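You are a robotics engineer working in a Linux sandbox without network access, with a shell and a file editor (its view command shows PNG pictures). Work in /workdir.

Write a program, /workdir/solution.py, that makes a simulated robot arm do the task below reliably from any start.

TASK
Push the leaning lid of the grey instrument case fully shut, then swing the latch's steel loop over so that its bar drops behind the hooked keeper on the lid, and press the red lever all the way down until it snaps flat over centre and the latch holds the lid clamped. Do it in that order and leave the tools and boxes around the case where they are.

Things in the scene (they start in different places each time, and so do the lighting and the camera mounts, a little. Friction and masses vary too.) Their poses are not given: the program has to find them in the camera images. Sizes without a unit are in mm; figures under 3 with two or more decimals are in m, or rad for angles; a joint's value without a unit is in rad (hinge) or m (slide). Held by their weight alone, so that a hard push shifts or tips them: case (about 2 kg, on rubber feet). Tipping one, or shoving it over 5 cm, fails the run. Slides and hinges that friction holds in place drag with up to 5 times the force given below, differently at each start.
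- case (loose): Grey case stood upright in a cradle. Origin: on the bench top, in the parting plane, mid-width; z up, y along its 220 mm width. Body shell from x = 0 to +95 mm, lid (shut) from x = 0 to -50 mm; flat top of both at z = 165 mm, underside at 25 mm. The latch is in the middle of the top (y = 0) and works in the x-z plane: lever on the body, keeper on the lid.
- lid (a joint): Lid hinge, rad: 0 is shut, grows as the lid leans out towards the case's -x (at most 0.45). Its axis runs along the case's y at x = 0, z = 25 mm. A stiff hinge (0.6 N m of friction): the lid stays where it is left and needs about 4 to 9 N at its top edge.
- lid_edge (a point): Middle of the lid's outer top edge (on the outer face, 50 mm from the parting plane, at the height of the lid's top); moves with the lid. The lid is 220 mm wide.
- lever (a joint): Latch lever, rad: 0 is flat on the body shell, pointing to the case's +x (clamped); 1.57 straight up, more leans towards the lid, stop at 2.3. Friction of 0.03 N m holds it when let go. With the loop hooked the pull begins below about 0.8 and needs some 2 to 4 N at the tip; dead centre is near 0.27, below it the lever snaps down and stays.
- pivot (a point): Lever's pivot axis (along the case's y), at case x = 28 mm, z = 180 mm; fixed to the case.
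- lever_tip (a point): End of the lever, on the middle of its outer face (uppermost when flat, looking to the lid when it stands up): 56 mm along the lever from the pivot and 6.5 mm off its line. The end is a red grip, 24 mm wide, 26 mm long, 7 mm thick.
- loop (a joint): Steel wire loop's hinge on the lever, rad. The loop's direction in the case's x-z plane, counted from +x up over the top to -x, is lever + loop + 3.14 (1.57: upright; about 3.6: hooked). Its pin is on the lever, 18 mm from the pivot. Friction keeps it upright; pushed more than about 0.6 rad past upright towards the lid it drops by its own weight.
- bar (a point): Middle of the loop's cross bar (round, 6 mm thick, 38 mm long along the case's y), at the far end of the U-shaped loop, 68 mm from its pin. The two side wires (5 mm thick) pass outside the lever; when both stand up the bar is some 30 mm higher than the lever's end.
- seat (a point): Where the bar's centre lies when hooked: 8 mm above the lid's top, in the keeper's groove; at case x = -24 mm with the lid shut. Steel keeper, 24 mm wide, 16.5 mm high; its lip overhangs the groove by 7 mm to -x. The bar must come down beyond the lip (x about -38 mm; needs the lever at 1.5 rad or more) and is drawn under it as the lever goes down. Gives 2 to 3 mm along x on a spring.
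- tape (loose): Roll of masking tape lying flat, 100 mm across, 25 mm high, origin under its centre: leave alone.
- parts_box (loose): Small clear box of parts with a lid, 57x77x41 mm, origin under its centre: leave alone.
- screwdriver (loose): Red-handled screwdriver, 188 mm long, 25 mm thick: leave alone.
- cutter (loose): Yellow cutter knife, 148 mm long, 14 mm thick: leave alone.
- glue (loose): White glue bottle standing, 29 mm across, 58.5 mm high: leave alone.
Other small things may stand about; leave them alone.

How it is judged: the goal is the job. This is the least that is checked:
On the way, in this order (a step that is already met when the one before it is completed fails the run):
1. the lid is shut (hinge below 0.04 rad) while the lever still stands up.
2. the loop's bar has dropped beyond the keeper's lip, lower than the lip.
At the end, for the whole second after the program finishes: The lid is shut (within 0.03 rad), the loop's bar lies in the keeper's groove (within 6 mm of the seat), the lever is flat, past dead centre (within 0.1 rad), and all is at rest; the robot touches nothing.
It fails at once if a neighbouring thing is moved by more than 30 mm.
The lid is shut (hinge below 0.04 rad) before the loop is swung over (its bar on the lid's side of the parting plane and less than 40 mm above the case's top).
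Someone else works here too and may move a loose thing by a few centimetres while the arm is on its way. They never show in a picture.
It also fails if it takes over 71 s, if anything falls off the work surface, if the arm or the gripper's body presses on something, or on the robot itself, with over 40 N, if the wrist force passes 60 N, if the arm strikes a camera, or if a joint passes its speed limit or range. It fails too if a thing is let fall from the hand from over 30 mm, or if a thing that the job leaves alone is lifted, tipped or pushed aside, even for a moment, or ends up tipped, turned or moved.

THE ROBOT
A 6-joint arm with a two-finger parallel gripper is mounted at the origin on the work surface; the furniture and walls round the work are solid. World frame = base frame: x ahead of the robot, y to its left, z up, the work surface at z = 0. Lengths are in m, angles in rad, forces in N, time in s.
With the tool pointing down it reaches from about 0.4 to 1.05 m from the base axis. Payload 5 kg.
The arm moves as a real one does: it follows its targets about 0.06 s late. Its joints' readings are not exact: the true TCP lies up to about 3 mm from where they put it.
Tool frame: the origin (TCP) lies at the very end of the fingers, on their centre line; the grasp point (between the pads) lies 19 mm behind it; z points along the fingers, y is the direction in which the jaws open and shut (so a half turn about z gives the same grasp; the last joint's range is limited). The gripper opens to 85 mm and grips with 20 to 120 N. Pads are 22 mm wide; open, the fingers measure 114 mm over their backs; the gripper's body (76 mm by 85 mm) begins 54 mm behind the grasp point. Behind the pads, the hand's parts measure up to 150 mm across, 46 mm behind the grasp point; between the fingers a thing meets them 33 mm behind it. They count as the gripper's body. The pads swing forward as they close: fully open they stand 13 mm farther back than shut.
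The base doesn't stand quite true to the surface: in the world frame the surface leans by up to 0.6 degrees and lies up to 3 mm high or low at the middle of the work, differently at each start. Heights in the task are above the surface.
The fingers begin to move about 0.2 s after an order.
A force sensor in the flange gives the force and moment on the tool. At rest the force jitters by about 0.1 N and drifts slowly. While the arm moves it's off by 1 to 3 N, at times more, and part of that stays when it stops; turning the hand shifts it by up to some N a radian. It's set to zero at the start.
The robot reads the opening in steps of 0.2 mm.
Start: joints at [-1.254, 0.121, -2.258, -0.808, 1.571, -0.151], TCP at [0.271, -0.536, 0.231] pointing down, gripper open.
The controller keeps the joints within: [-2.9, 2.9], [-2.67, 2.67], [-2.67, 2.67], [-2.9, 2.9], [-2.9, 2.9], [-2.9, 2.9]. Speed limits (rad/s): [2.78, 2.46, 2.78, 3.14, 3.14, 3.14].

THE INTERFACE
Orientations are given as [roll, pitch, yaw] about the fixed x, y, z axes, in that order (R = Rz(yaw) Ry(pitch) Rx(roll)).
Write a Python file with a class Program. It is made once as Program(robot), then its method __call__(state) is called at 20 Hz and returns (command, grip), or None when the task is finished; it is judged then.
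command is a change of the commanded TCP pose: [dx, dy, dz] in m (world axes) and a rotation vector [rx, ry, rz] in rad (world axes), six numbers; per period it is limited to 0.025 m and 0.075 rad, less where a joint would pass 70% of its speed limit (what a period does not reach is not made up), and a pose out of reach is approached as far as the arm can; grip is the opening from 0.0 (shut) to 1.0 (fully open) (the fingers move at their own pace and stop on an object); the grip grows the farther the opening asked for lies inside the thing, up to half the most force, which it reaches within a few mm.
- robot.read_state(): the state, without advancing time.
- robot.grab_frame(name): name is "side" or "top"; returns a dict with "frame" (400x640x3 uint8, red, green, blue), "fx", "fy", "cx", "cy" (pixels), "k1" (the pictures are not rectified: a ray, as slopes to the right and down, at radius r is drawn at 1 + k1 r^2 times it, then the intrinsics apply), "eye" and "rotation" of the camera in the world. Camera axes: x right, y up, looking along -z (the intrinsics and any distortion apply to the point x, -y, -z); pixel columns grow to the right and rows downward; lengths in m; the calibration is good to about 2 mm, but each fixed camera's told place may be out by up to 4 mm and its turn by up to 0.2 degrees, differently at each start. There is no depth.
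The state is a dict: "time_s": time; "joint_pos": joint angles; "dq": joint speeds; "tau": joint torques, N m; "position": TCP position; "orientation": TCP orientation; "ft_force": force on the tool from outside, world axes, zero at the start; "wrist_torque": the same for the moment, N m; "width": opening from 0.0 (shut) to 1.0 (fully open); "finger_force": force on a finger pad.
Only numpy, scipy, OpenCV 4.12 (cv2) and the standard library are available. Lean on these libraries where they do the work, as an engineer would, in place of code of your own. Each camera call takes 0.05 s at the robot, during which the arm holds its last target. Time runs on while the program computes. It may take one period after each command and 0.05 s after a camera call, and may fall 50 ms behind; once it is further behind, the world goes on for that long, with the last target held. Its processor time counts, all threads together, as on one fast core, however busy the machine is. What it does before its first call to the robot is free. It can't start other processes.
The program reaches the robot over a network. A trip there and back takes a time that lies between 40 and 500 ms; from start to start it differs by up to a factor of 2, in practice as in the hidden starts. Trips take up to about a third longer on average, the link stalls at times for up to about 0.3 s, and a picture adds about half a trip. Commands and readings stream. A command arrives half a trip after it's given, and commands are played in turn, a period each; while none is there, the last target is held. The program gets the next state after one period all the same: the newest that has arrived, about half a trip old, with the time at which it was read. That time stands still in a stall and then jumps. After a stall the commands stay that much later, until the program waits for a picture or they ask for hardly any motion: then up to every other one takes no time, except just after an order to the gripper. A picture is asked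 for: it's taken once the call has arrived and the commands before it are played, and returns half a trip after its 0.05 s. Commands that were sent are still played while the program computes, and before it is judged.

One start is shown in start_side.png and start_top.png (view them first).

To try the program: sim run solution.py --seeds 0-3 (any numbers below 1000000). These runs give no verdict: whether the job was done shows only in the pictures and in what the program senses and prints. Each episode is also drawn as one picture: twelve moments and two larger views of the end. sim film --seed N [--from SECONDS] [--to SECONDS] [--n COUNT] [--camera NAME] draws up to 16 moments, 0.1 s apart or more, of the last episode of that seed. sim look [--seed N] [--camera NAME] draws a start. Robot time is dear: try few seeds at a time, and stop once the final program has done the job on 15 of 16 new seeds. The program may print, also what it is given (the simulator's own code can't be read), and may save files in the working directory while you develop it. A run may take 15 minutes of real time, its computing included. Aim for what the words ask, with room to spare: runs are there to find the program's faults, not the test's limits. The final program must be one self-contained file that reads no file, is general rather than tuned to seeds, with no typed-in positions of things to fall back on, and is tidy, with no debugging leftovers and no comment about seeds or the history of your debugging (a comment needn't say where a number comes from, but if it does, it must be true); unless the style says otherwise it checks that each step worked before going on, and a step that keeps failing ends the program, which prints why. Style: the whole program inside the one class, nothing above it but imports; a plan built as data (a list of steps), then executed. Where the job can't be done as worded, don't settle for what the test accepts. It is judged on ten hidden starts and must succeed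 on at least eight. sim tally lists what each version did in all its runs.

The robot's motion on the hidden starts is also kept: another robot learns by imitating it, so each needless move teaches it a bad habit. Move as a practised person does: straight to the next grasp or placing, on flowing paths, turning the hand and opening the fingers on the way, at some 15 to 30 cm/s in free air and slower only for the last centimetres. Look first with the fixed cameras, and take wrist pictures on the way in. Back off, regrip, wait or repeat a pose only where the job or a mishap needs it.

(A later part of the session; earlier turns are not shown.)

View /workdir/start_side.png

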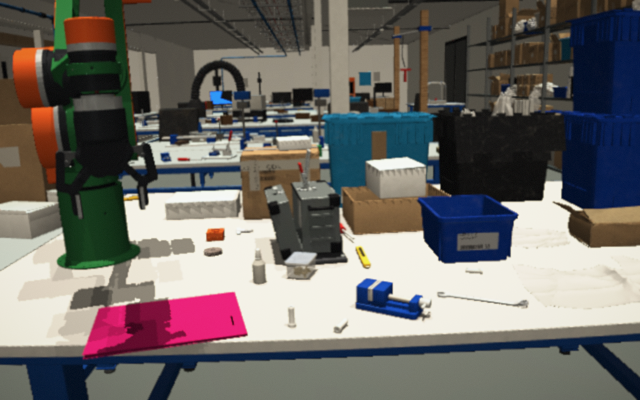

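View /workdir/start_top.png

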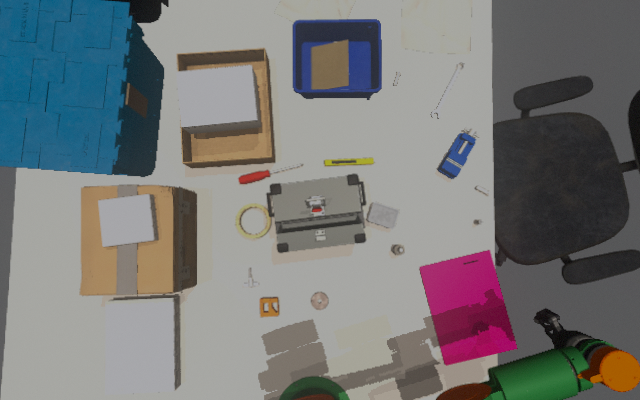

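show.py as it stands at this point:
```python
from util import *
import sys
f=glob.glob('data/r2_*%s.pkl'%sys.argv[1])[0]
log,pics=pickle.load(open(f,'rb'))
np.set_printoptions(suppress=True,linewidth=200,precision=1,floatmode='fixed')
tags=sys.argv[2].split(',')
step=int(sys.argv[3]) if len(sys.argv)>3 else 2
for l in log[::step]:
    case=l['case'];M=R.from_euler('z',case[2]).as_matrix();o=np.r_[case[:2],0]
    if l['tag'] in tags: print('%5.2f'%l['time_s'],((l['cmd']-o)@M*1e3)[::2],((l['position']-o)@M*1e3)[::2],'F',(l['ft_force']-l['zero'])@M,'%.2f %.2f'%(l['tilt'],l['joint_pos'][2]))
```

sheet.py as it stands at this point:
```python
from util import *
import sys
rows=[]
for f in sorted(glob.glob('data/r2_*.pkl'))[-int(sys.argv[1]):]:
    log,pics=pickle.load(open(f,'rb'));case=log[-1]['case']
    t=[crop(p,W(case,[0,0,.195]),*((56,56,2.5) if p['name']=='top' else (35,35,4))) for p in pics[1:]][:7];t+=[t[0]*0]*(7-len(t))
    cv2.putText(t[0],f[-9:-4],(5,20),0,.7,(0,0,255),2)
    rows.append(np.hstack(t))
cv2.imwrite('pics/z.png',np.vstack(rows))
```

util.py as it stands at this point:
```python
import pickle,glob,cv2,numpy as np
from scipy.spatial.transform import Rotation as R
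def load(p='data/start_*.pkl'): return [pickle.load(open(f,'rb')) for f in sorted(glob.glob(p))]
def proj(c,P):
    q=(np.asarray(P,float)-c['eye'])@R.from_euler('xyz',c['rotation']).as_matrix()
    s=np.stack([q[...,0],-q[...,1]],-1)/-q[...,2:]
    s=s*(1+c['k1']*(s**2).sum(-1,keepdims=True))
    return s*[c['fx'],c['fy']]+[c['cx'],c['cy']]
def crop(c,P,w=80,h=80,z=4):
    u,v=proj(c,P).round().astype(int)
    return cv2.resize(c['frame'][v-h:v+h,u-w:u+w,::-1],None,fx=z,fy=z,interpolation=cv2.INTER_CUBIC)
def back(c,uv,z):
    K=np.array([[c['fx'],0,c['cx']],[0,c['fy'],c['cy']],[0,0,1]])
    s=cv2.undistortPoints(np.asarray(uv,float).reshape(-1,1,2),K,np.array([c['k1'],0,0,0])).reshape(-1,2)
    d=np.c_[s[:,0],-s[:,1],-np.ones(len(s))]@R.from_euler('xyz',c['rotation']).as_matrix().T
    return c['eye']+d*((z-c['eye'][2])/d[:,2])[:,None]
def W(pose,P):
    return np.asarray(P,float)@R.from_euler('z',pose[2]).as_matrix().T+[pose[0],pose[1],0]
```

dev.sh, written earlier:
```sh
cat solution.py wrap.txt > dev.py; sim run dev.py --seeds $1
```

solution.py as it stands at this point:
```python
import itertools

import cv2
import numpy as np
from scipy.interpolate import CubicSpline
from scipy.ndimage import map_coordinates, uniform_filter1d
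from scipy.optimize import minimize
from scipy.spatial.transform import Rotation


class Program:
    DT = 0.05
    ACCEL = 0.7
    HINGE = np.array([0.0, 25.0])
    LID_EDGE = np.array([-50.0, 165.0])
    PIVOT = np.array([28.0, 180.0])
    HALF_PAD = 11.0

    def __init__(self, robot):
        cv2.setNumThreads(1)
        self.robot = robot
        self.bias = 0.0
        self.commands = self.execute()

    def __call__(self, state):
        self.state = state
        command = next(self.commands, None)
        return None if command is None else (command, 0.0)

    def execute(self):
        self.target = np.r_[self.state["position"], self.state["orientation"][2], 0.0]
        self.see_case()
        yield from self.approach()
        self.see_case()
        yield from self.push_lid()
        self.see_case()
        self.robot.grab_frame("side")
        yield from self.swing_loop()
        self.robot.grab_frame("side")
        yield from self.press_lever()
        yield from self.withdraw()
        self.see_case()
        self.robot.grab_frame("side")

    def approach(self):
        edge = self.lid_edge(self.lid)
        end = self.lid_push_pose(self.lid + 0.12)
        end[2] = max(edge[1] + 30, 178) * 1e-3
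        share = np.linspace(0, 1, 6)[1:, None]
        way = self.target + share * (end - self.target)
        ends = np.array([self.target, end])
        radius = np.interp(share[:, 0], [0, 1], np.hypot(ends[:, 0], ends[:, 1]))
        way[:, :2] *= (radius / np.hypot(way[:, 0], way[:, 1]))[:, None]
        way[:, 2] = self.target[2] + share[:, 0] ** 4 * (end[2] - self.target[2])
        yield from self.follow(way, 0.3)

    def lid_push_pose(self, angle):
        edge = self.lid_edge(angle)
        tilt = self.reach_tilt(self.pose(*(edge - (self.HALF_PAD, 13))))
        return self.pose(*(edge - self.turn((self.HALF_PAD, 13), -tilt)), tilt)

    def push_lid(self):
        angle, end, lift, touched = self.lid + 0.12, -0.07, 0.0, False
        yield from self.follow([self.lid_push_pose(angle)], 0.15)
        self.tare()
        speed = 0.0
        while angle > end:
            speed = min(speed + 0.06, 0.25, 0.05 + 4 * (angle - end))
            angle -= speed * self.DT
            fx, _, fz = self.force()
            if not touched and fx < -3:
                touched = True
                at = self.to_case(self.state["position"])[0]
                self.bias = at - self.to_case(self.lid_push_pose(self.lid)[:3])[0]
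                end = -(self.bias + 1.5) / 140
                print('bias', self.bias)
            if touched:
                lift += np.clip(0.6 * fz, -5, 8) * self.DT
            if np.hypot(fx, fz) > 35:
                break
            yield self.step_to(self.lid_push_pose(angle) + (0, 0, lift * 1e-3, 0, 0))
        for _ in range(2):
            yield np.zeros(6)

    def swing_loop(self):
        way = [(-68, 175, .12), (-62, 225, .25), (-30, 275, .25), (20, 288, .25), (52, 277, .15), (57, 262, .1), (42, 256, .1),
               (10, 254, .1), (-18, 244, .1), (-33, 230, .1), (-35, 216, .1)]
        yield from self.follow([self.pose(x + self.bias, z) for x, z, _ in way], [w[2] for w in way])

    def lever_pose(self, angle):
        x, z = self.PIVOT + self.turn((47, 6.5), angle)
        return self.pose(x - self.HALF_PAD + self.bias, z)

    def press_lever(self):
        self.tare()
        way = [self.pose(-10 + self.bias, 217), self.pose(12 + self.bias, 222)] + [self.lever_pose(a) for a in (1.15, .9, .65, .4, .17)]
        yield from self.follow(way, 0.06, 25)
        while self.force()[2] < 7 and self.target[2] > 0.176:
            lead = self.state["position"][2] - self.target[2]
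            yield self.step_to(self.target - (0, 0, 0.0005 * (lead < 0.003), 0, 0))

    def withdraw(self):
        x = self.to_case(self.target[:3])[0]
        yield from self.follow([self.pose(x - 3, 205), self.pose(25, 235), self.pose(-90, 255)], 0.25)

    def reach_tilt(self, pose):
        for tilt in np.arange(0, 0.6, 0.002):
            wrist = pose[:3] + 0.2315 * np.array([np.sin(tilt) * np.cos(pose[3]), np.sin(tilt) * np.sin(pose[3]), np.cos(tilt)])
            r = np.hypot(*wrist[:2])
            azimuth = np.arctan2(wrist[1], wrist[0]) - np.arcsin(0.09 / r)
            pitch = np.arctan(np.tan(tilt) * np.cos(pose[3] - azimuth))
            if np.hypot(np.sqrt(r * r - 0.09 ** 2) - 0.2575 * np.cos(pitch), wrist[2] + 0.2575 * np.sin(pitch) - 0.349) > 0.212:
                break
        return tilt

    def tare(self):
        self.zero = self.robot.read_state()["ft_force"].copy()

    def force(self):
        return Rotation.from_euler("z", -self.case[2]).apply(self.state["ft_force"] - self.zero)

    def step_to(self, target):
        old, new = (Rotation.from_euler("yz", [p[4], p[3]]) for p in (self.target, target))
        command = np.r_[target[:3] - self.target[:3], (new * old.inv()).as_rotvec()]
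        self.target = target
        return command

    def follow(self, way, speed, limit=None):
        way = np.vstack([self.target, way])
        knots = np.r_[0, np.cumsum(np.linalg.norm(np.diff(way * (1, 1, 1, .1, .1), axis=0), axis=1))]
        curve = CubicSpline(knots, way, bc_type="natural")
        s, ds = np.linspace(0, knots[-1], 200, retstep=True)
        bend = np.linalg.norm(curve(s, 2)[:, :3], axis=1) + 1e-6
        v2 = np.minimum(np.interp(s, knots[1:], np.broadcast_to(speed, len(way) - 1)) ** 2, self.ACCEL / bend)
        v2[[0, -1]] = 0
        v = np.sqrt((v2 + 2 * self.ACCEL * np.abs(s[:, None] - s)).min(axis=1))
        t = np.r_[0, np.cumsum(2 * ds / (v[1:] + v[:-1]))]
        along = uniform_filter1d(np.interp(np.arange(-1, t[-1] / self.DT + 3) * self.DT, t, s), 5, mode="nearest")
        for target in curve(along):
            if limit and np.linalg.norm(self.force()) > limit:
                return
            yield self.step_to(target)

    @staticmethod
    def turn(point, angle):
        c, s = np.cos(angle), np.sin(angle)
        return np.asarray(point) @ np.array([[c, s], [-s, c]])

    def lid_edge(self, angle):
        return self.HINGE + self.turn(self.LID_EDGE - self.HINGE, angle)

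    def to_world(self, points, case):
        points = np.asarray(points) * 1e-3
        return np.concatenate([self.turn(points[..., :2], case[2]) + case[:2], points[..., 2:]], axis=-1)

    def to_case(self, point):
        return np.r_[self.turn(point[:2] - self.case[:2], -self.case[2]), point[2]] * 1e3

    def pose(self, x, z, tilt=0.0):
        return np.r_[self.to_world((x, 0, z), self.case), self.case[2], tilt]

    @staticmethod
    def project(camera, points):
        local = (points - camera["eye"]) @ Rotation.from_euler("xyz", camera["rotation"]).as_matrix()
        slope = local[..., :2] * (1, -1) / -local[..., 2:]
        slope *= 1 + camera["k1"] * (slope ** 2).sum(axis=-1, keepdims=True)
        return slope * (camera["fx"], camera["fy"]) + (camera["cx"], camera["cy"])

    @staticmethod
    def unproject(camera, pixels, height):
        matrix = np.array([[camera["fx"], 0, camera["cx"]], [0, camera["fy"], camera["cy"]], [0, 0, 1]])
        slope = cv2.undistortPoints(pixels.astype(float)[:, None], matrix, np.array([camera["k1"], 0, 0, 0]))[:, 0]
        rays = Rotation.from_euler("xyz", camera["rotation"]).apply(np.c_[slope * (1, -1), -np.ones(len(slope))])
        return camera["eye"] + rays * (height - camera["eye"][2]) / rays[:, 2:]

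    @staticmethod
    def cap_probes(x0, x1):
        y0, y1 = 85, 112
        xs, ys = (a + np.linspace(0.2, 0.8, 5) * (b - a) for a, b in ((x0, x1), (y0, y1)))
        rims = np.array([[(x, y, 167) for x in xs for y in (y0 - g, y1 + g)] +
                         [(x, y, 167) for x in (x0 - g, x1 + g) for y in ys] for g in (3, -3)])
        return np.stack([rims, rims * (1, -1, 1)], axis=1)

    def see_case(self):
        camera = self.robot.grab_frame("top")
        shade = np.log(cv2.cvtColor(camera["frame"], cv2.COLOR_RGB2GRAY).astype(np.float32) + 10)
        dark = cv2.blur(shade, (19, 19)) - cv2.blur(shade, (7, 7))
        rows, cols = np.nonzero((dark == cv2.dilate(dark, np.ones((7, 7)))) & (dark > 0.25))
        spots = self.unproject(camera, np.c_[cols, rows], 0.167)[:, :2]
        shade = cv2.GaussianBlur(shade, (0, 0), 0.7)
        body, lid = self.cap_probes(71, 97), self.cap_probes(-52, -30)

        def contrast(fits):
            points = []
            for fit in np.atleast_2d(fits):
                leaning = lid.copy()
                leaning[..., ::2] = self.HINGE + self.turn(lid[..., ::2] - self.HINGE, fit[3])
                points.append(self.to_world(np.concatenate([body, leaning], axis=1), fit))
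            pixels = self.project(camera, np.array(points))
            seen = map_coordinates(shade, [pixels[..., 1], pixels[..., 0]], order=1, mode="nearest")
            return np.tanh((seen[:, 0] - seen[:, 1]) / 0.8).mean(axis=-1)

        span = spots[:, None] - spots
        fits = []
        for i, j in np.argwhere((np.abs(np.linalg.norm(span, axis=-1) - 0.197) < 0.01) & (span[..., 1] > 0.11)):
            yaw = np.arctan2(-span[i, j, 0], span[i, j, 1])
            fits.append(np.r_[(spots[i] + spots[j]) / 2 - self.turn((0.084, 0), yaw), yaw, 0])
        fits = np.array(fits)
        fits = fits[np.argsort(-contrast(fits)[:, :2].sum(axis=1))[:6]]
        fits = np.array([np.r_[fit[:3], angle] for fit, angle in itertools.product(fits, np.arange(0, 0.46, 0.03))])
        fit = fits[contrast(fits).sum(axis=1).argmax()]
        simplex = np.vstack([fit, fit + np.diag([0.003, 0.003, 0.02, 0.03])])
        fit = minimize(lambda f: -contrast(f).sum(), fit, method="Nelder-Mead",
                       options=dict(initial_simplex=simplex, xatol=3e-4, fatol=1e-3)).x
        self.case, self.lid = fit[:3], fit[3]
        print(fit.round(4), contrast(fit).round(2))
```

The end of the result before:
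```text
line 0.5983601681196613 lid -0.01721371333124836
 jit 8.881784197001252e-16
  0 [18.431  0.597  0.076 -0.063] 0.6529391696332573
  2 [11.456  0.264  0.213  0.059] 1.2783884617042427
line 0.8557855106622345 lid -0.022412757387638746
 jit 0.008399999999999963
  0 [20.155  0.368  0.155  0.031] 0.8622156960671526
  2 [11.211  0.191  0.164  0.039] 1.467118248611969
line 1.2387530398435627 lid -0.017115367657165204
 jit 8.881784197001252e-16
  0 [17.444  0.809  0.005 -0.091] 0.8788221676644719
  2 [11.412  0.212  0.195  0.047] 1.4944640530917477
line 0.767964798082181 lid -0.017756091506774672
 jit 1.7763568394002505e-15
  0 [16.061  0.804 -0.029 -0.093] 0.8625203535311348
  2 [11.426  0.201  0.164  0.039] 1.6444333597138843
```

```bash
cd /workdir; python3 - <<'E'
s=open('solution.py').read()
s=s.replace("self.cap_probes(71, 97), self.cap_probes(-52, -30)","self.cap_probes(70, 96), self.cap_probes(-50.5, -28)")
a=s.index("    def push_lid");b=s.index("    def swing_loop")
s=s[:a]+'''    def push_lid(self):
        angle, end, lift, touched = self.lid + 0.11, -0.07, 0.0, False
        yield from self.follow([self.lid_push_pose(angle)], 0.15)
        self.tare()
        speed = 0.0
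        while angle > end:
            speed = min(speed + 0.05, 0.25, 0.05 + 4 * (angle - end))
            angle -= speed * self.DT
            push, _, down = self.force() * (-1, 1, 1)
            if not touched and push > 3:
                touched = True
                at = self.to_case(self.state["position"])[0]
                self.bias = at - self.to_case(self.lid_push_pose(self.lid)[:3])[0]
                end = -(self.bias + 3) / 140
                print('bias', self.bias)
            if touched:
                x, z = self.lid_edge(angle)
                wanted = np.clip((push * z - 1000) / (110 - x), 0, 0.6 * push)
                lift += 0.4 * (down - wanted) * self.DT
            if np.hypot(push, down) > 35:
                break
            yield self.step_to(self.lid_push_pose(angle) + (0, 0, lift * 1e-3, 0, 0))
        for _ in range(2):
            yield np.zeros(6)
        self.see_case()
        x, _, z = self.to_case(self.target[:3])
        yield from self.follow([self.pose(x - 8, z)], 0.05)

'''+s[b:]
s=s.replace('''        along = uniform_filter1d(np.interp(np.arange(-1, t[-1] / self.DT + 3) * self.DT, t, s), 5, mode="nearest")
        for target in curve(along):''','''        along = np.interp(np.arange(2 - len(self.SHAPER), t[-1] / self.DT + len(self.SHAPER)) * self.DT, t, s)
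        for target in convolve(curve(along), self.SHAPER[:, None], mode="valid"):''')
s=s.replace(", uniform_filter1d","").replace("from scipy.spatial","from scipy.signal import convolve\nfrom scipy.spatial")
s=s.replace("    ACCEL = 0.7\n","    ACCEL = 0.8\n    SHAPER = np.array([0.32, 0.32, 0, 0, 0, 0.09, 0.18, 0.09])\n")
s=s.replace("self.lid + 0.12","self.lid + 0.11")
open('solution.py','w').write(s)
E
bash dev.sh 0-3 | tee out.txt; for i in $(grep -o '[0-9]\{5\}.pkl' out.txt | cut -c1-5); do echo $i; python3 show.py $i push_lid 2|tail -n +6; done;  python3 show.py $i swing_loop 2; python3 sheet.py 4
```

View /workdir/pics/z.png

```text
seed 0: ran (16.09 s)
  peaks (forces smoothed over 0.04 s; joint_speed as a share of its limit): {'wrist_N': 33.88, 'joint_speed': 0.24}
  printed:
    [ 0.608  -0.108   0.3822  0.1511] [[0.78 0.83 0.84 0.83]]
    [ 0.608  -0.108   0.3819  0.1517] [[0.77 0.82 0.84 0.82]]
    bias -2.7702448474076817
    [ 0.6107 -0.107   0.3834  0.0044] [[0.8  0.84 0.77 0.81]]
    [ 0.6087 -0.1076  0.3831  0.0029] [[0.79 0.83 0.78 0.8 ]]
    [ 0.6087 -0.1076  0.383   0.0009] [[0.78 0.83 0.78 0.81]]
    data/r2_1799214084442176316.pkl
seed 1: ran (17.42 s)
  peaks (forces smoothed over 0.04 s; joint_speed as a share of its limit): {'wrist_N': 30.86, 'joint_speed': 0.29}
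  printed:
    [0.5723 0.0552 0.4024 0.338 ] [[0.86 0.86 0.83 0.87]]
    [0.5724 0.0552 0.4027 0.3367] [[0.86 0.86 0.83 0.87]]
    bias -0.6250921009989412
    [0.5758 0.0567 0.4026 0.0127] [[0.86 0.86 0.83 0.87]]
    [0.5756 0.0567 0.4022 0.0115] [[0.86 0.86 0.83 0.87]]
    [0.5756 0.0566 0.403  0.0009] [[0.86 0.86 0.8  0.85]]
    data/r2_1799214085375225283.pkl
seed 2: ran (16.19 s)
  peaks (forces smoothed over 0.04 s; joint_speed as a share of its limit): {'wrist_N': 27.57, 'joint_speed': 0.3}
  printed:
    [ 0.5581 -0.0732 -0.3671  0.2073] [[0.82 0.81 0.84 0.85]]
    [ 0.558  -0.0732 -0.3671  0.2069] [[0.82 0.81 0.84 0.85]]
    bias -4.637436829026086
    [ 0.5582 -0.0733 -0.3667  0.0019] [[0.82 0.81 0.81 0.85]]
    [ 0.5581 -0.0732 -0.3669  0.002 ] [[0.82 0.8  0.81 0.86]]
    [ 0.5581 -0.0732 -0.3672  0.0021] [[0.82 0.8  0.81 0.87]]
    data/r2_1799214084462055920.pkl
seed 3: ran (16.79 s)
  peaks (forces smoothed over 0.04 s; joint_speed as a share of its limit): {'wrist_N': 32.08, 'joint_speed': 0.31}
  printed:
    [ 0.54   -0.0883  0.0753  0.3195] [[0.67 0.76 0.83 0.83]]
    [ 0.54   -0.0883  0.0755  0.3193] [[0.68 0.75 0.83 0.83]]
    bias -0.49219385987017006
    [ 0.5428 -0.0879  0.0763  0.0012] [[0.67 0.75 0.76 0.8 ]]
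    [ 0.5428 -0.0879  0.0767  0.0011] [[0.67 0.75 0.76 0.8 ]]
    [ 0.5428 -0.088   0.0758 -0.0032] [[0.67 0.75 0.76 0.81]]
    data/r2_1799214084945731836.pkl
seed 0 drawn, picture: /workdir/pics/film_17_0.png
seed 1 drawn, picture: /workdir/pics/film_17_1.png
seed 2 drawn, picture: /workdir/pics/film_17_2.png
seed 3 drawn, picture: /workdir/pics/film_17_3.png
4 run
76316
 3.35 [-95.5 141.7] [-95.6 159.2] F [-10.5  -2.3   0.5] 0.00 -2.46
 3.45 [-95.5 137.0] [-96.3 146.9] F [-10.2  -1.3   0.6] 0.00 -2.46
 3.55 [-95.5 134.6] [-96.9 138.2] F [-10.0  -1.7  -0.8] 0.00 -2.47
 3.65 [-95.5 134.3] [-96.3 135.4] F [-10.2  -1.4  -0.5] 0.00 -2.47
 3.75 [-94.6 134.9] [-95.6 134.9] F [ 0.2  0.1 -0.6] 0.00 -2.47
 3.85 [-92.4 136.4] [-95.4 135.1] F [-0.2 -0.1 -0.0] 0.00 -2.47
 3.95 [-89.3 138.4] [-95.1 135.7] F [-0.2  0.2 -0.2] 0.00 -2.47
 4.05 [-86.1 140.3] [-93.8 136.2] F [-0.3  0.2 -0.6] 0.00 -2.46
 4.15 [-82.9 142.1] [-90.1 138.6] F [-0.2  0.2 -0.3] 0.00 -2.46
 4.25 [-79.6 143.9] [-85.9 141.5] F [ 0.2 -0.6  0.2] 0.00 -2.45
 4.35 [-76.3 145.4] [-83.2 142.8] F [-10.1  -2.5  -1.6] 0.00 -2.44
 4.45 [-72.9 146.8] [-80.5 144.1] F [-10.5  -2.1   0.3] 0.00 -2.43
 4.55 [-69.5 148.2] [-77.2 145.8] F [-10.2  -0.4   1.5] 0.00 -2.43
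 4.65 [-66.1 149.6] [-73.7 147.3] F [-11.8   0.5   4.2] 0.00 -2.42
 4.75 [-63.6 150.5] [-70.2 148.7] F [-12.6   0.9   6.7] 0.00 -2.41
 4.85 [-61.9 151.1] [-66.8 150.2] F [-10.9   0.6   3.1] 0.00 -2.40
 4.95 [-60.9 151.3] [-64.0 151.4] F [-8.0 -0.0 -2.8] 0.00 -2.40
 5.05 [-60.5 151.4] [-62.4 152.3] F [-28.8   8.2  18.2] 0.00 -2.39
 5.15 [-63.6 151.4] [-64.4 152.7] F [-28.5   6.3  17.2] 0.00 -2.39
 5.44 [-66.3 151.4] [-63.8 153.0] F [-21.7   3.1  10.8] 0.00 -2.39
 5.54 [-68.4 151.4] [-63.9 153.0] F [-21.2   2.7  10.2] 0.00 -2.39
 5.64 [-68.9 151.4] [-65.0 152.6] F [-6.2 -0.5 -4.5] 0.00 -2.39
 5.74 [-70.5 151.4] [-67.1 152.5] F [ 0.7 -0.7  0.5] 0.00 -2.40
 5.84 [-71.3 151.4] [-67.9 152.9] F [ 0.9 -0.4 -0.2] 0.00 -2.40
25283
 3.72 [-117.3  128.3] [-117.0  150.0] F [4.1 5.9 0.0] 0.06 -2.62
 3.82 [-117.3  122.7] [-117.6  136.6] F [ 5.1  5.6 -0.5] 0.06 -2.62
 3.92 [-117.3  118.7] [-119.3  124.2] F [ 3.7  6.6 -1.1] 0.06 -2.62
 4.02 [-117.3  117.4] [-119.7  118.5] F [ 3.6  6.2 -0.9] 0.06 -2.62
 4.12 [-117.0  117.6] [-117.7  118.5] F [0.0 0.0 0.0] 0.06 -2.62
 4.22 [-115.6  118.8] [-117.0  118.5] F [-0.7 -0.1 -0.4] 0.05 -2.62
 4.32 [-113.1  121.0] [-116.6  119.2] F [-0.4  0.0 -0.4] 0.04 -2.63
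 4.42 [-110.2  123.4] [-115.6  120.3] F [-0.9 -0.1 -0.7] 0.03 -2.63
 4.52 [-107.3  125.7] [-113.2  122.2] F [-0.3 -0.4 -0.5] 0.02 -2.63
 4.62 [-104.2  127.9] [-110.4  124.6] F [-0.7 -0.3 -0.1] 0.01 -2.63
 4.72 [-101.2  130.1] [-107.4  127.0] F [-0.6  0.0 -0.4] 0.00 -2.63
 4.82 [-98.2 132.3] [-105.1  128.4] F [-11.9   0.7  -0.2] 0.00 -2.63
 4.92 [-95.2 134.3] [-103.6  128.7] F [-12.1  -1.3  -0.9] 0.00 -2.62
 5.02 [-92.1 136.1] [-100.9  130.0] F [-12.3   0.2  -0.3] 0.00 -2.62
 5.12 [-89.0 137.9] [-96.8 133.2] F [-11.3   1.6   0.1] 0.00 -2.61
 5.22 [-85.8 139.7] [-93.4 135.5] F [-11.5   1.2   0.2] 0.00 -2.60
 5.32 [-82.6 141.3] [-90.4 137.2] F [-11.5   0.2   0.1] 0.00 -2.59
 5.42 [-79.3 142.9] [-87.3 138.8] F [-11.0  -0.2  -0.9] 0.00 -2.58
 5.52 [-76.0 144.4] [-84.0 140.5] F [-10.7   0.1  -0.2] 0.00 -2.57
 5.62 [-72.6 145.8] [-80.7 142.1] F [-13.3   1.5   3.5] 0.00 -2.57
 5.72 [-69.2 147.3] [-77.2 143.8] F [-16.1   3.3   9.2] 0.00 -2.56
 5.82 [-65.8 148.7] [-73.7 145.4] F [-15.7   2.2   9.5] 0.00 -2.55
 5.92 [-62.6 150.0] [-70.2 146.9] F [-15.3   2.0   9.4] 0.00 -2.54
 6.02 [-60.5 150.7] [-66.7 148.4] F [-13.8   2.4   8.3] 0.00 -2.53
 6.12 [-59.2 151.1] [-63.4 149.9] F [-10.6   2.0   2.2] 0.00 -2.52
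 6.22 [-58.4 151.2] [-61.2 150.9] F [-9.4  1.1 -1.1] 0.00 -2.52
 6.32 [-58.4 151.2] [-59.9 151.4] F [-9.8  0.6 -1.7] 0.00 -2.52
 6.60 [-63.5 151.2] [-62.7 151.5] F [-12.5   2.4   7.7] 0.00 -2.51
 6.70 [-66.5 151.2] [-62.7 151.6] F [-12.7   2.3   7.6] 0.00 -2.51
 6.80 [-67.3 151.2] [-63.0 151.6] F [-0.6  0.4 -0.8] 0.00 -2.51
 6.90 [-68.5 151.2] [-65.5 151.6] F [-0.4 -0.0 -0.4] 0.00 -2.52
 7.00 [-69.9 151.2] [-67.7 151.6] F [ 0.1 -0.1  0.1] 0.00 -2.53
 7.10 [-70.1 151.2] [-68.2 152.1] F [-0.0 -0.3  0.0] 0.00 -2.53
55920
 3.45 [-102.8  137.5] [-102.6  150.6] F [-0.8  1.4  0.2] 0.06 -2.62
 3.55 [-102.8  132.8] [-104.1  139.1] F [0.1 1.3 0.1] 0.06 -2.62
 3.65 [-102.8  130.4] [-104.7  132.3] F [-0.2  0.6 -0.4] 0.06 -2.62
 3.75 [-102.8  130.1] [-103.4  130.5] F [-0.8  0.9  0.7] 0.06 -2.62
 3.85 [-101.9  130.7] [-102.7  130.2] F [-0.4 -0.0 -0.0] 0.05 -2.62
 3.95 [-99.7 132.2] [-102.0  131.4] F [-0.1  0.1 -0.3] 0.04 -2.62
 4.05 [-96.6 134.2] [-100.2  133.4] F [ 1.0 -0.4 -1.2] 0.03 -2.62
 4.15 [-93.3 136.1] [-97.8 135.4] F [-0.5 -0.4 -0.9] 0.02 -2.62
 4.25 [-90.0 138.0] [-95.0 136.7] F [-0.2  0.1 -1.2] 0.01 -2.62
 4.35 [-86.8 139.8] [-92.1 137.7] F [-15.2  -0.3   5.9] 0.00 -2.62
 4.45 [-83.6 141.8] [-89.7 138.2] F [-17.4   0.5  12.4] 0.00 -2.62
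 4.55 [-80.3 143.6] [-89.0 137.6] F [-18.0  -0.5  11.3] 0.00 -2.62
 4.65 [-77.0 145.2] [-85.5 139.7] F [-10.0  -3.9  -0.6] 0.00 -2.61
 4.75 [-73.6 146.6] [-81.3 142.5] F [-8.8 -3.8 -3.2] 0.00 -2.60
 4.85 [-70.2 147.9] [-77.8 144.4] F [-8.6 -3.5 -3.3] 0.00 -2.59
 4.95 [-67.0 149.0] [-74.6 145.7] F [-9.0 -3.7 -3.6] 0.00 -2.59
 5.05 [-64.8 149.6] [-71.1 147.2] F [-9.1 -4.3 -3.4] 0.00 -2.58
 5.15 [-63.4 150.0] [-67.7 148.6] F [-8.4 -5.0 -3.2] 0.00 -2.57
 5.25 [-62.5 150.1] [-65.6 149.2] F [-8.4 -4.3 -3.0] 0.00 -2.56
 5.35 [-62.5 150.1] [-64.7 149.1] F [-8.7 -4.0 -3.0] 0.00 -2.56
 5.59 [-64.2 150.1] [-64.3 149.1] F [-13.5  -4.3   3.3] 0.00 -2.56
 5.69 [-67.1 150.1] [-64.3 149.1] F [-13.5  -4.0   3.4] 0.00 -2.56
 5.79 [-67.9 150.1] [-65.0 149.3] F [-0.4  0.2 -1.0] 0.00 -2.56
 5.89 [-69.1 150.1] [-67.4 149.7] F [ 0.1 -0.4 -0.5] 0.00 -2.57
 5.99 [-70.5 150.1] [-68.6 150.4] F [-0.1 -0.0 -0.7] 0.00 -2.57
 6.09 [-70.7 150.1] [-69.0 151.0] F [-0.0  0.3 -0.9] 0.00 -2.57
31836
 3.16 [-116.7  133.5] [-116.1  153.2] F [-2.3  0.4 -0.6] 0.16 -2.61
 3.26 [-116.7  127.3] [-116.7  140.2] F [-1.2 -0.1 -0.1] 0.16 -2.62
 3.36 [-116.7  122.8] [-118.5  128.4] F [-1.6 -0.7 -1.2] 0.16 -2.62
 3.46 [-116.7  120.7] [-118.9  122.2] F [-2.1  0.1 -0.7] 0.16 -2.63
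 3.56 [-116.7  120.5] [-117.4  120.7] F [-2.0  0.3  0.2] 0.16 -2.63
 3.66 [-115.9  121.2] [-116.7  120.8] F [0.1 0.0 0.4] 0.16 -2.63
 3.76 [-113.9  122.9] [-116.1  121.8] F [0.1 0.3 0.0] 0.15 -2.63
 3.86 [-111.0  125.2] [-115.0  123.2] F [-0.6  0.5 -0.4] 0.14 -2.63
 3.95 [-108.1  127.5] [-113.3  124.6] F [ 0.5  0.3 -0.5] 0.13 -2.63
 4.06 [-105.1  129.7] [-109.6  127.5] F [ 0.2 -0.8  0.5] 0.12 -2.63
 4.16 [-102.0  131.9] [-107.4  128.9] F [ 0.2 -0.3 -0.5] 0.11 -2.63
 4.26 [-98.8 133.8] [-104.3  131.2] F [-10.1   0.6  -4.2] 0.10 -2.63
 4.36 [-95.7 135.5] [-101.7  132.8] F [-10.5  -1.2  -2.3] 0.08 -2.63
 4.46 [-92.4 137.2] [-98.5 134.6] F [-11.2  -0.2  -1.7] 0.07 -2.63
 4.56 [-89.1 138.9] [-95.5 136.2] F [-10.5  -0.3  -2.3] 0.06 -2.63
 4.66 [-85.8 140.4] [-92.5 137.7] F [-10.0  -0.9  -2.1] 0.05 -2.63
 4.76 [-82.4 141.9] [-89.4 139.2] F [-12.8  -1.3   1.2] 0.03 -2.63
 4.86 [-78.9 143.5] [-86.0 140.9] F [-18.9   1.6  12.4] 0.02 -2.63
 4.96 [-75.4 145.0] [-82.0 142.9] F [-18.2   1.3  12.8] 0.01 -2.63
 5.06 [-71.9 146.6] [-79.0 144.0] F [-16.7  -0.6  11.4] 0.00 -2.63
 5.16 [-68.5 148.1] [-75.1 145.9] F [-15.2  -0.6  10.4] 0.00 -2.63
 5.26 [-65.1 149.5] [-73.0 145.9] F [-15.0  -1.4   9.7] 0.00 -2.62
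 5.36 [-62.1 150.7] [-69.1 147.6] F [-12.9   0.1   7.5] 0.00 -2.61
 5.46 [-60.2 151.3] [-65.0 149.5] F [-8.6 -0.7 -0.5] 0.00 -2.60
 5.56 [-58.9 151.5] [-62.1 150.8] F [-7.3 -0.5 -3.1] 0.00 -2.59
 5.66 [-58.1 151.6] [-60.4 151.7] F [-7.7 -0.4 -2.8] 0.00 -2.59
 5.76 [-58.1 151.6] [-59.5 151.8] F [-7.2 -1.0 -2.5] 0.00 -2.59
 6.00 [-62.4 151.6] [-61.6 151.8] F [-11.2   1.2   6.2] 0.00 -2.59
 6.10 [-65.4 151.6] [-61.6 151.9] F [-10.9   1.1   6.1] 0.00 -2.59
 6.20 [-66.2 151.6] [-62.3 152.0] F [ 0.8 -0.5  0.1] 0.00 -2.59
 6.30 [-67.4 151.6] [-65.1 152.0] F [ 0.6 -0.5  0.3] 0.00 -2.60
 6.40 [-68.8 151.6] [-66.6 152.3] F [ 1.0  0.2 -0.3] 0.00 -2.60
 6.50 [-69.0 151.6] [-67.2 152.6] F [0.9 0.3 0.1] 0.00 -2.60
 6.88 [-68.9 153.3] [-69.1 152.0] F [0.9 0.2 0.5] 0.00 -2.61
 6.98 [-68.8 159.3] [-69.1 152.0] F [1.2 0.5 0.6] 0.00 -2.61
 7.08 [-68.6 167.1] [-70.7 152.0] F [ 1.0 -0.3 -0.4] 0.00 -2.60
 7.18 [-68.2 177.5] [-71.4 157.6] F [ 0.5  0.2 -1.3] 0.00 -2.60
 7.28 [-67.0 192.7] [-69.9 168.8] F [ 0.7 -0.7 -0.5] 0.00 -2.60
 7.38 [-63.5 211.6] [-69.6 180.5] F [ 0.1 -0.1 -1.2] 0.00 -2.59
 7.48 [-56.3 231.9] [-68.7 195.8] F [ 0.3  0.1 -1.4] 0.00 -2.57
 7.58 [-45.5 250.5] [-63.9 217.4] F [-0.1 -0.5 -1.3] 0.00 -2.54
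 7.67 [-30.5 265.8] [-55.2 239.9] F [-0.5 -0.8  0.2] 0.00 -2.50
 7.78 [-10.3 277.0] [-41.0 262.9] F [-1.0 -1.0  0.4] 0.00 -2.45
 7.88 [ 10.3 282.5] [-24.4 277.9] F [-0.6 -0.6  1.2] 0.00 -2.40
 7.98 [ 27.3 281.9] [ -3.0 287.5] F [-1.0 -0.0  1.0] 0.00 -2.34
 8.08 [ 41.5 276.1] [ 18.0 289.5] F [ 1.3 -0.0  1.2] 0.00 -2.28
 8.18 [ 49.1 270.1] [ 33.8 284.3] F [ 0.3 -1.1  0.4] 0.00 -2.25
 8.28 [ 48.8 264.7] [ 45.6 275.9] F [0.7 0.5 0.8] 0.00 -2.23
 8.38 [ 43.8 259.8] [ 50.3 267.0] F [ 0.6 -0.4  0.1] 0.00 -2.22
 8.48 [ 36.5 256.9] [ 48.6 262.4] F [ 1.3 -0.1  0.2] 0.00 -2.23
 8.58 [ 27.1 255.4] [ 41.4 259.0] F [ 1.6  0.0 -0.2] 0.00 -2.26
 8.68 [ 17.1 254.3] [ 32.5 257.2] F [1.1 0.2 0.2] 0.00 -2.28
 8.78 [  7.4 252.6] [ 23.1 256.9] F [ 0.6  0.1 -0.0] 0.00 -2.30
 8.88 [ -2.1 250.1] [ 14.3 256.4] F [ 0.3 -0.7  0.0] 0.00 -2.33
 8.98 [-11.4 246.4] [  4.0 254.3] F [ 2.2 -1.0  0.0] 0.00 -2.35
 9.08 [-20.0 241.4] [ -5.3 250.8] F [ 1.3  0.9 -0.1] 0.00 -2.38
 9.18 [-26.7 234.8] [-14.6 246.0] F [ 1.1 -0.3 -0.0] 0.00 -2.40
 9.28 [-30.9 227.2] [-22.8 240.4] F [ 0.4 -0.1  0.3] 0.00 -2.43
 9.38 [-33.7 222.7] [-28.6 234.0] F [-0.0 -0.2  0.0] 0.00 -2.45
 9.48 [-35.1 219.6] [-32.3 226.1] F [ 0.4 -0.8  1.1] 0.00 -2.47
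 9.58 [-35.5 216.8] [-35.2 219.4] F [ 0.3 -0.2 -0.1] 0.00 -2.47
 9.68 [-35.5 216.0] [-35.5 217.5] F [0.4 0.0 0.2] 0.00 -2.48
```

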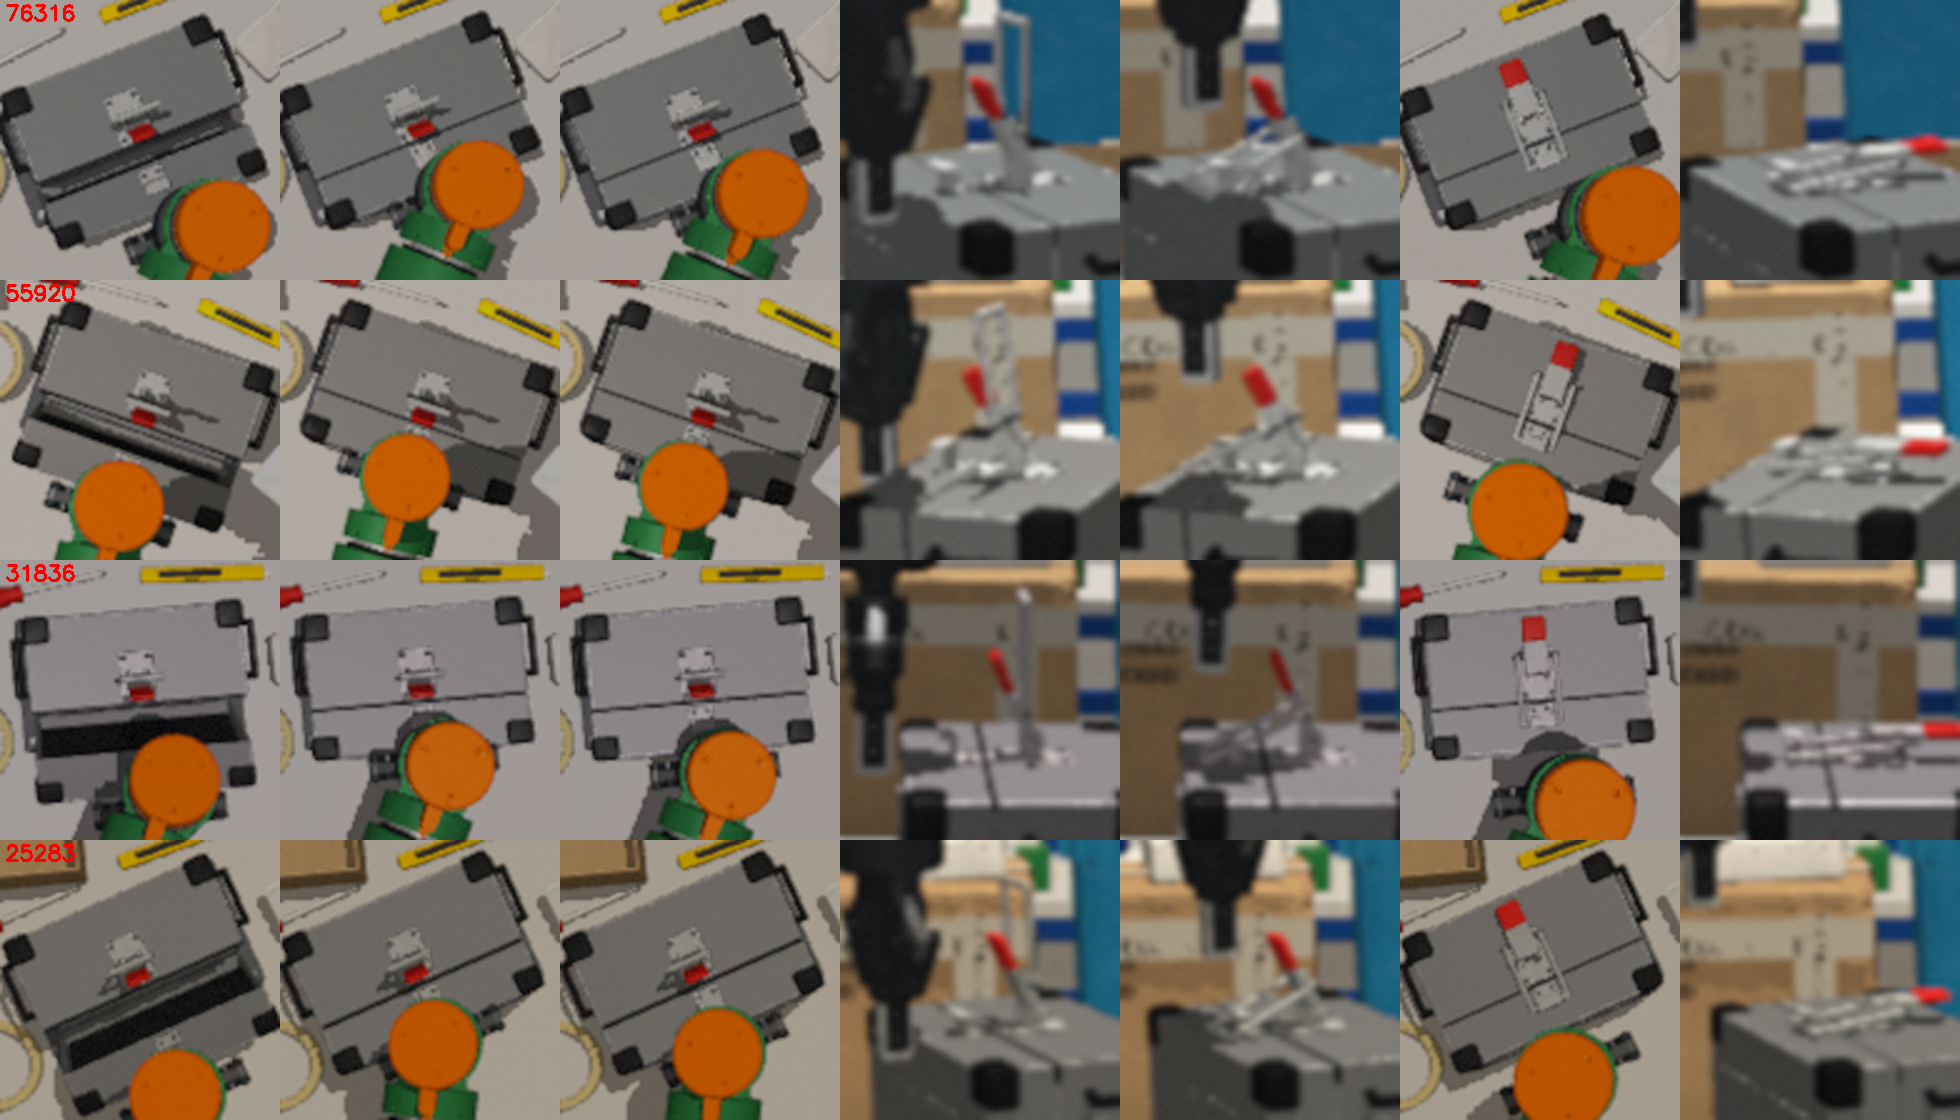

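```bash
cd /workdir; cat > a3.py <<'E'
from util import *
from scipy.ndimage import map_coordinates
import solution
P=solution.Program
np.set_printoptions(suppress=True,linewidth=250,precision=2)
def red(c,near):
    f=c['frame'].astype(int);m=(f[...,0]>1.9*f[...,1:].max(2))&(f[...,0]>55)&(f[...,1]<1.5*f[...,2]+12)
    n,l,s,ce=cv2.connectedComponentsWithStats(m.astype('u1'))
    d=np.linalg.norm(ce[:,None]-near,axis=2);d[0]=1e9;d[s[:,4]<6]=1e9
    i,j=np.unravel_index(d.argmin(),d.shape);return ce[i],j,d[i,j],s[i,4]
A=np.arange(-.3,2.4,.01)
grip=np.array([P.PIVOT+P.turn((43,3),a) for a in A]);G=np.c_[grip[:,0],A*0,grip[:,1]]/1e3
T=[]
for f in sorted(glob.glob('data/r2_*.pkl')):
    log,pics=pickle.load(open(f,'rb'))
    tops=[p for p in pics if p['name']=='top'];sides=[p for p in pics if p['name']=='side']
    Ls=[]
    for p in tops:
        ce,j,d,n=red(p,proj(p,W(log[p['i']]['case'],G)));Ls.append((A[j],d,n))
    print(f[-9:-4],np.array(Ls).T)
    L=Ls[-2][0];case=log[sides[1]['i']]['case'];a,b=sides[:2]
    pr=proj(b,W(case,G[np.abs(A-L).argmin()][None]));ce,_,d,n=red(b,pr);sh=ce-pr[0]
    e=red(sides[2],proj(b,W(case,G))+sh);print('  shift',sh,n,'final lever by side',A[e[1]].round(2),e[2].round(1))
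    pin=P.PIVOT+P.turn((18,0),L);th=np.arange(1.0,3.9,.05);r=np.linspace(24,62,12)
    diff=np.abs(b['frame'].astype('f4')-a['frame']).sum(2)
    sg=b['frame'].astype('f4')-a['frame']
    def samp(off):
        x=pin[0]+r*np.cos(th)[:,None]-off*np.sin(th)[:,None];z=pin[1]+r*np.sin(th)[:,None]+off*np.cos(th)[:,None]
        uv=proj(b,W(case,np.stack([np.stack([x,x*0+y,z],-1) for y in(-17,17)])/1e3))+sh
        return map_coordinates(diff,[uv[...,1],uv[...,0]],order=1)
    s0=samp(0)
    sc=np.median(s0,axis=2).min(0)
    print('  ',sc.round().astype(int)[::2]); print('   up',th[:25][sc[:25].argmax()].round(2),sc[:25].max().round(),'down',th[44:][sc[44:].argmax()].round(2),sc[44:].max().round())
    im=crop(dict(b,frame=np.clip(128+sg*1.5,0,255).astype('u1')),W(case,[0,0,.205]),30,30,8);T.append(im)
    S=[l for l in log if l['tag']=='press_lever'];M=R.from_euler('z',case[2]).as_matrix();o=np.r_[case[:2],0]
    out=[]
    for l in S[::2]:
        p=((l['position']-o)@M*1e3)[::2]+(11-l['bias'],0)-P.PIVOT;F=((l['ft_force']-l['zero'])@M)[::2]
        out.append((np.arctan2(p[1],p[0])-.137,(p[0]*F[1]-p[1]*F[0])/np.hypot(*p)))
    out=np.array(out);out=out[out[:,0]<1.5][:18];print(out.T)
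cv2.imwrite('pics/z.png',np.vstack([np.hstack(T[:4]),np.hstack(T[4:8])]))
E
python3 a3.py
```

View /workdir/pics/z.png

```text
47618 [[ 2.02  2.02  1.98  0.08]
 [ 0.68  0.7   1.03  1.  ]
 [58.   58.   56.   90.  ]]
  shift [-2.31 -0.77] 40 final lever by side -0.01 1.9
   [ 3  3 13 34 72 12  2  6  6 17 50 35 15  6  9  8 11  7  8  3  6 25 16  9 33 19 44 47 22]
   up 1.4 72.0 down 3.65 50.0
[[1.41 1.28 1.16 1.04 0.91 0.78 0.65 0.53 0.4  0.28 0.17 0.14 0.16 0.18 0.17 0.15 0.12 0.11]
 [7.12 6.05 5.17 4.8  5.71 7.34 6.62 5.77 4.42 2.83 0.48 0.24 0.15 0.28 0.25 0.5  0.28 0.62]]
03767 [[ 1.96  1.96  1.94  0.02]
 [ 0.06  0.06  0.27  0.75]
 [49.   49.   46.   86.  ]]
  shift [-0.24  2.49] 25 final lever by side 0.03 1.3
   [ 3  3  4  5 20 23  5  4  7  5  6  5  3  3  4  4  4  5  4  3  3  3  3  6 34 29 62 58 54]
   up 1.45 29.0 down 3.65 71.0
[[ 1.49  1.35  1.22  1.1   0.99  0.84  0.71  0.59  0.47  0.34  0.22  0.14  0.14  0.17  0.18  0.16  0.13  0.12]
 [ 2.96  4.52  4.23  3.87  4.41  5.04  5.51  6.12  4.56  3.19  2.03  0.97  0.32 -0.29  0.16 -0.31  0.24  0.67]]
74925 [[ 1.99  1.98  1.96  0.05]
 [ 0.12  0.28  0.24  1.17]
 [54.   54.   51.   94.  ]]
  shift [1.49 1.03] 35 final lever by side 0.0 1.4
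   [ 3  3  3 11 30 33 16  7  4  5 11  9  5  7  3  6  4  3  5  4  3  3  4  5 12 35 66 25 26]
   up 1.55 35.0 down 3.55 67.0
[[1.4  1.27 1.14 1.02 0.89 0.76 0.63 0.51 0.39 0.26 0.16 0.13 0.16 0.18 0.17 0.14 0.13 0.12]
 [3.51 4.3  3.94 3.98 4.04 5.54 6.41 5.47 4.09 2.56 0.95 0.76 0.65 0.99 0.4  0.25 0.41 1.41]]
50153 [[ 2.09  2.09  2.04  0.05]
 [ 0.14  0.08  0.24  1.17]
 [55.   56.   57.   90.  ]]
  shift [-4.03 -0.64] 48 final lever by side -0.02 1.4
   [ 4  2  4  7 21 36 13 12  5  6  6  3  5 15 32 15 19 22  9  5  3  3  3  4 45 48 59 40 26]
   up 1.5 36.0 down 3.55 69.0
[[ 1.48  1.35  1.22  1.1   0.97  0.84  0.71  0.59  0.46  0.34  0.22  0.14  0.14  0.17  0.18  0.16  0.13  0.12]
 [ 5.22  4.72  3.5   3.69  3.71  4.47  5.74  4.98  4.24  3.03  1.42  0.25 -0.2  -0.46 -0.1  -0.07 -0.    0.02]]
76316 [[ 2.05  2.05  2.02  2.04  0.11]
 [ 0.67  0.68  1.12  0.8   0.61]
 [58.   58.   56.   59.   91.  ]]
  shift [-0.65 -1.53] 43 final lever by side -0.05 1.1
   [ 3  4  4  6 21 51 18  4  3  3  3  3  4  3  3  3  3  6  7  4  6  5  5  5  5 24 27 21 25]
   up 1.55 52.0 down 3.55 36.0
[[1.43 1.3  1.17 1.05 0.92 0.8  0.67 0.55 0.42 0.3  0.21 0.19 0.19 0.19 0.18 0.16 0.14 0.12]
 [3.29 4.76 3.44 3.2  5.39 6.42 6.97 5.97 3.79 3.17 2.01 0.73 0.71 0.74 0.97 0.73 0.76 0.94]]
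55920 [[ 2.12  2.12  2.11  2.11  0.06]
 [ 0.13  0.12  0.08  0.1   0.81]
 [55.   55.   52.   52.   89.  ]]
  shift [-1.93 -1.22] 47 final lever by side -0.05 0.3
   [ 3  2  3  2  2  6 27 22  8  4  3  3  4  4  4  6  5  4  3  2  2  2  3  3  3 35 58 32 11]
   up 1.65 30.0 down 3.55 73.0
[[ 1.36  1.23  1.11  0.99  0.87  0.74  0.62  0.49  0.36  0.25  0.2   0.19  0.19  0.19  0.18  0.15  0.13  0.11]
 [ 1.88  2.44  2.41  1.71  4.61  5.71  6.31  5.2   3.29  1.34  1.05  1.35  0.84  0.99  0.98  0.85 -0.09  0.56]]
31836 [[ 1.99  1.99  1.99  1.99  0.04]
 [ 0.08  0.09  0.35  0.32  0.42]
 [49.   49.   48.   47.   83.  ]]
  shift [1.06 2.02] 26 final lever by side 0.01 0.3
   [ 3  3  3  3  6 16 23  5  3  5  5  6  3  3  4  3  5  5  5  3  4  3  3  3  3 16 91 59 62]
   up 1.55 26.0 down 3.6 91.0
[[ 1.37  1.24  1.12  1.    0.87  0.74  0.62  0.49  0.37  0.25  0.2   0.19  0.19  0.19  0.18  0.15  0.13  0.11]
 [ 1.8   2.64  2.    3.42  4.36  5.12  4.55  4.15  2.71  1.29  0.52  0.99  0.36 -0.05  0.65  0.12 -0.09  0.32]]
25283 [[ 2.01  2.01  2.01  2.02  0.05]
 [ 0.1   0.13  0.3   0.17  0.77]
 [54.   52.   52.   53.   96.  ]]
  shift [2.68 0.3 ] 38 final lever by side -0.04 0.4
   [ 3  3  2  3  5 24 49 31  7  4  2  3  4  3  3  2  4  5  4  3  3  4  3  3  6 29 57 28 24]
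   up 1.65 53.0 down 3.6 57.0
[[1.41 1.28 1.16 1.04 0.91 0.79 0.66 0.54 0.41 0.29 0.21 0.19 0.19 0.19 0.19 0.16 0.14 0.12]
 [3.03 2.79 3.21 3.99 3.79 5.01 6.51 6.41 4.17 2.9  0.41 0.63 0.52 0.41 1.13 0.53 0.15 0.5 ]]
```

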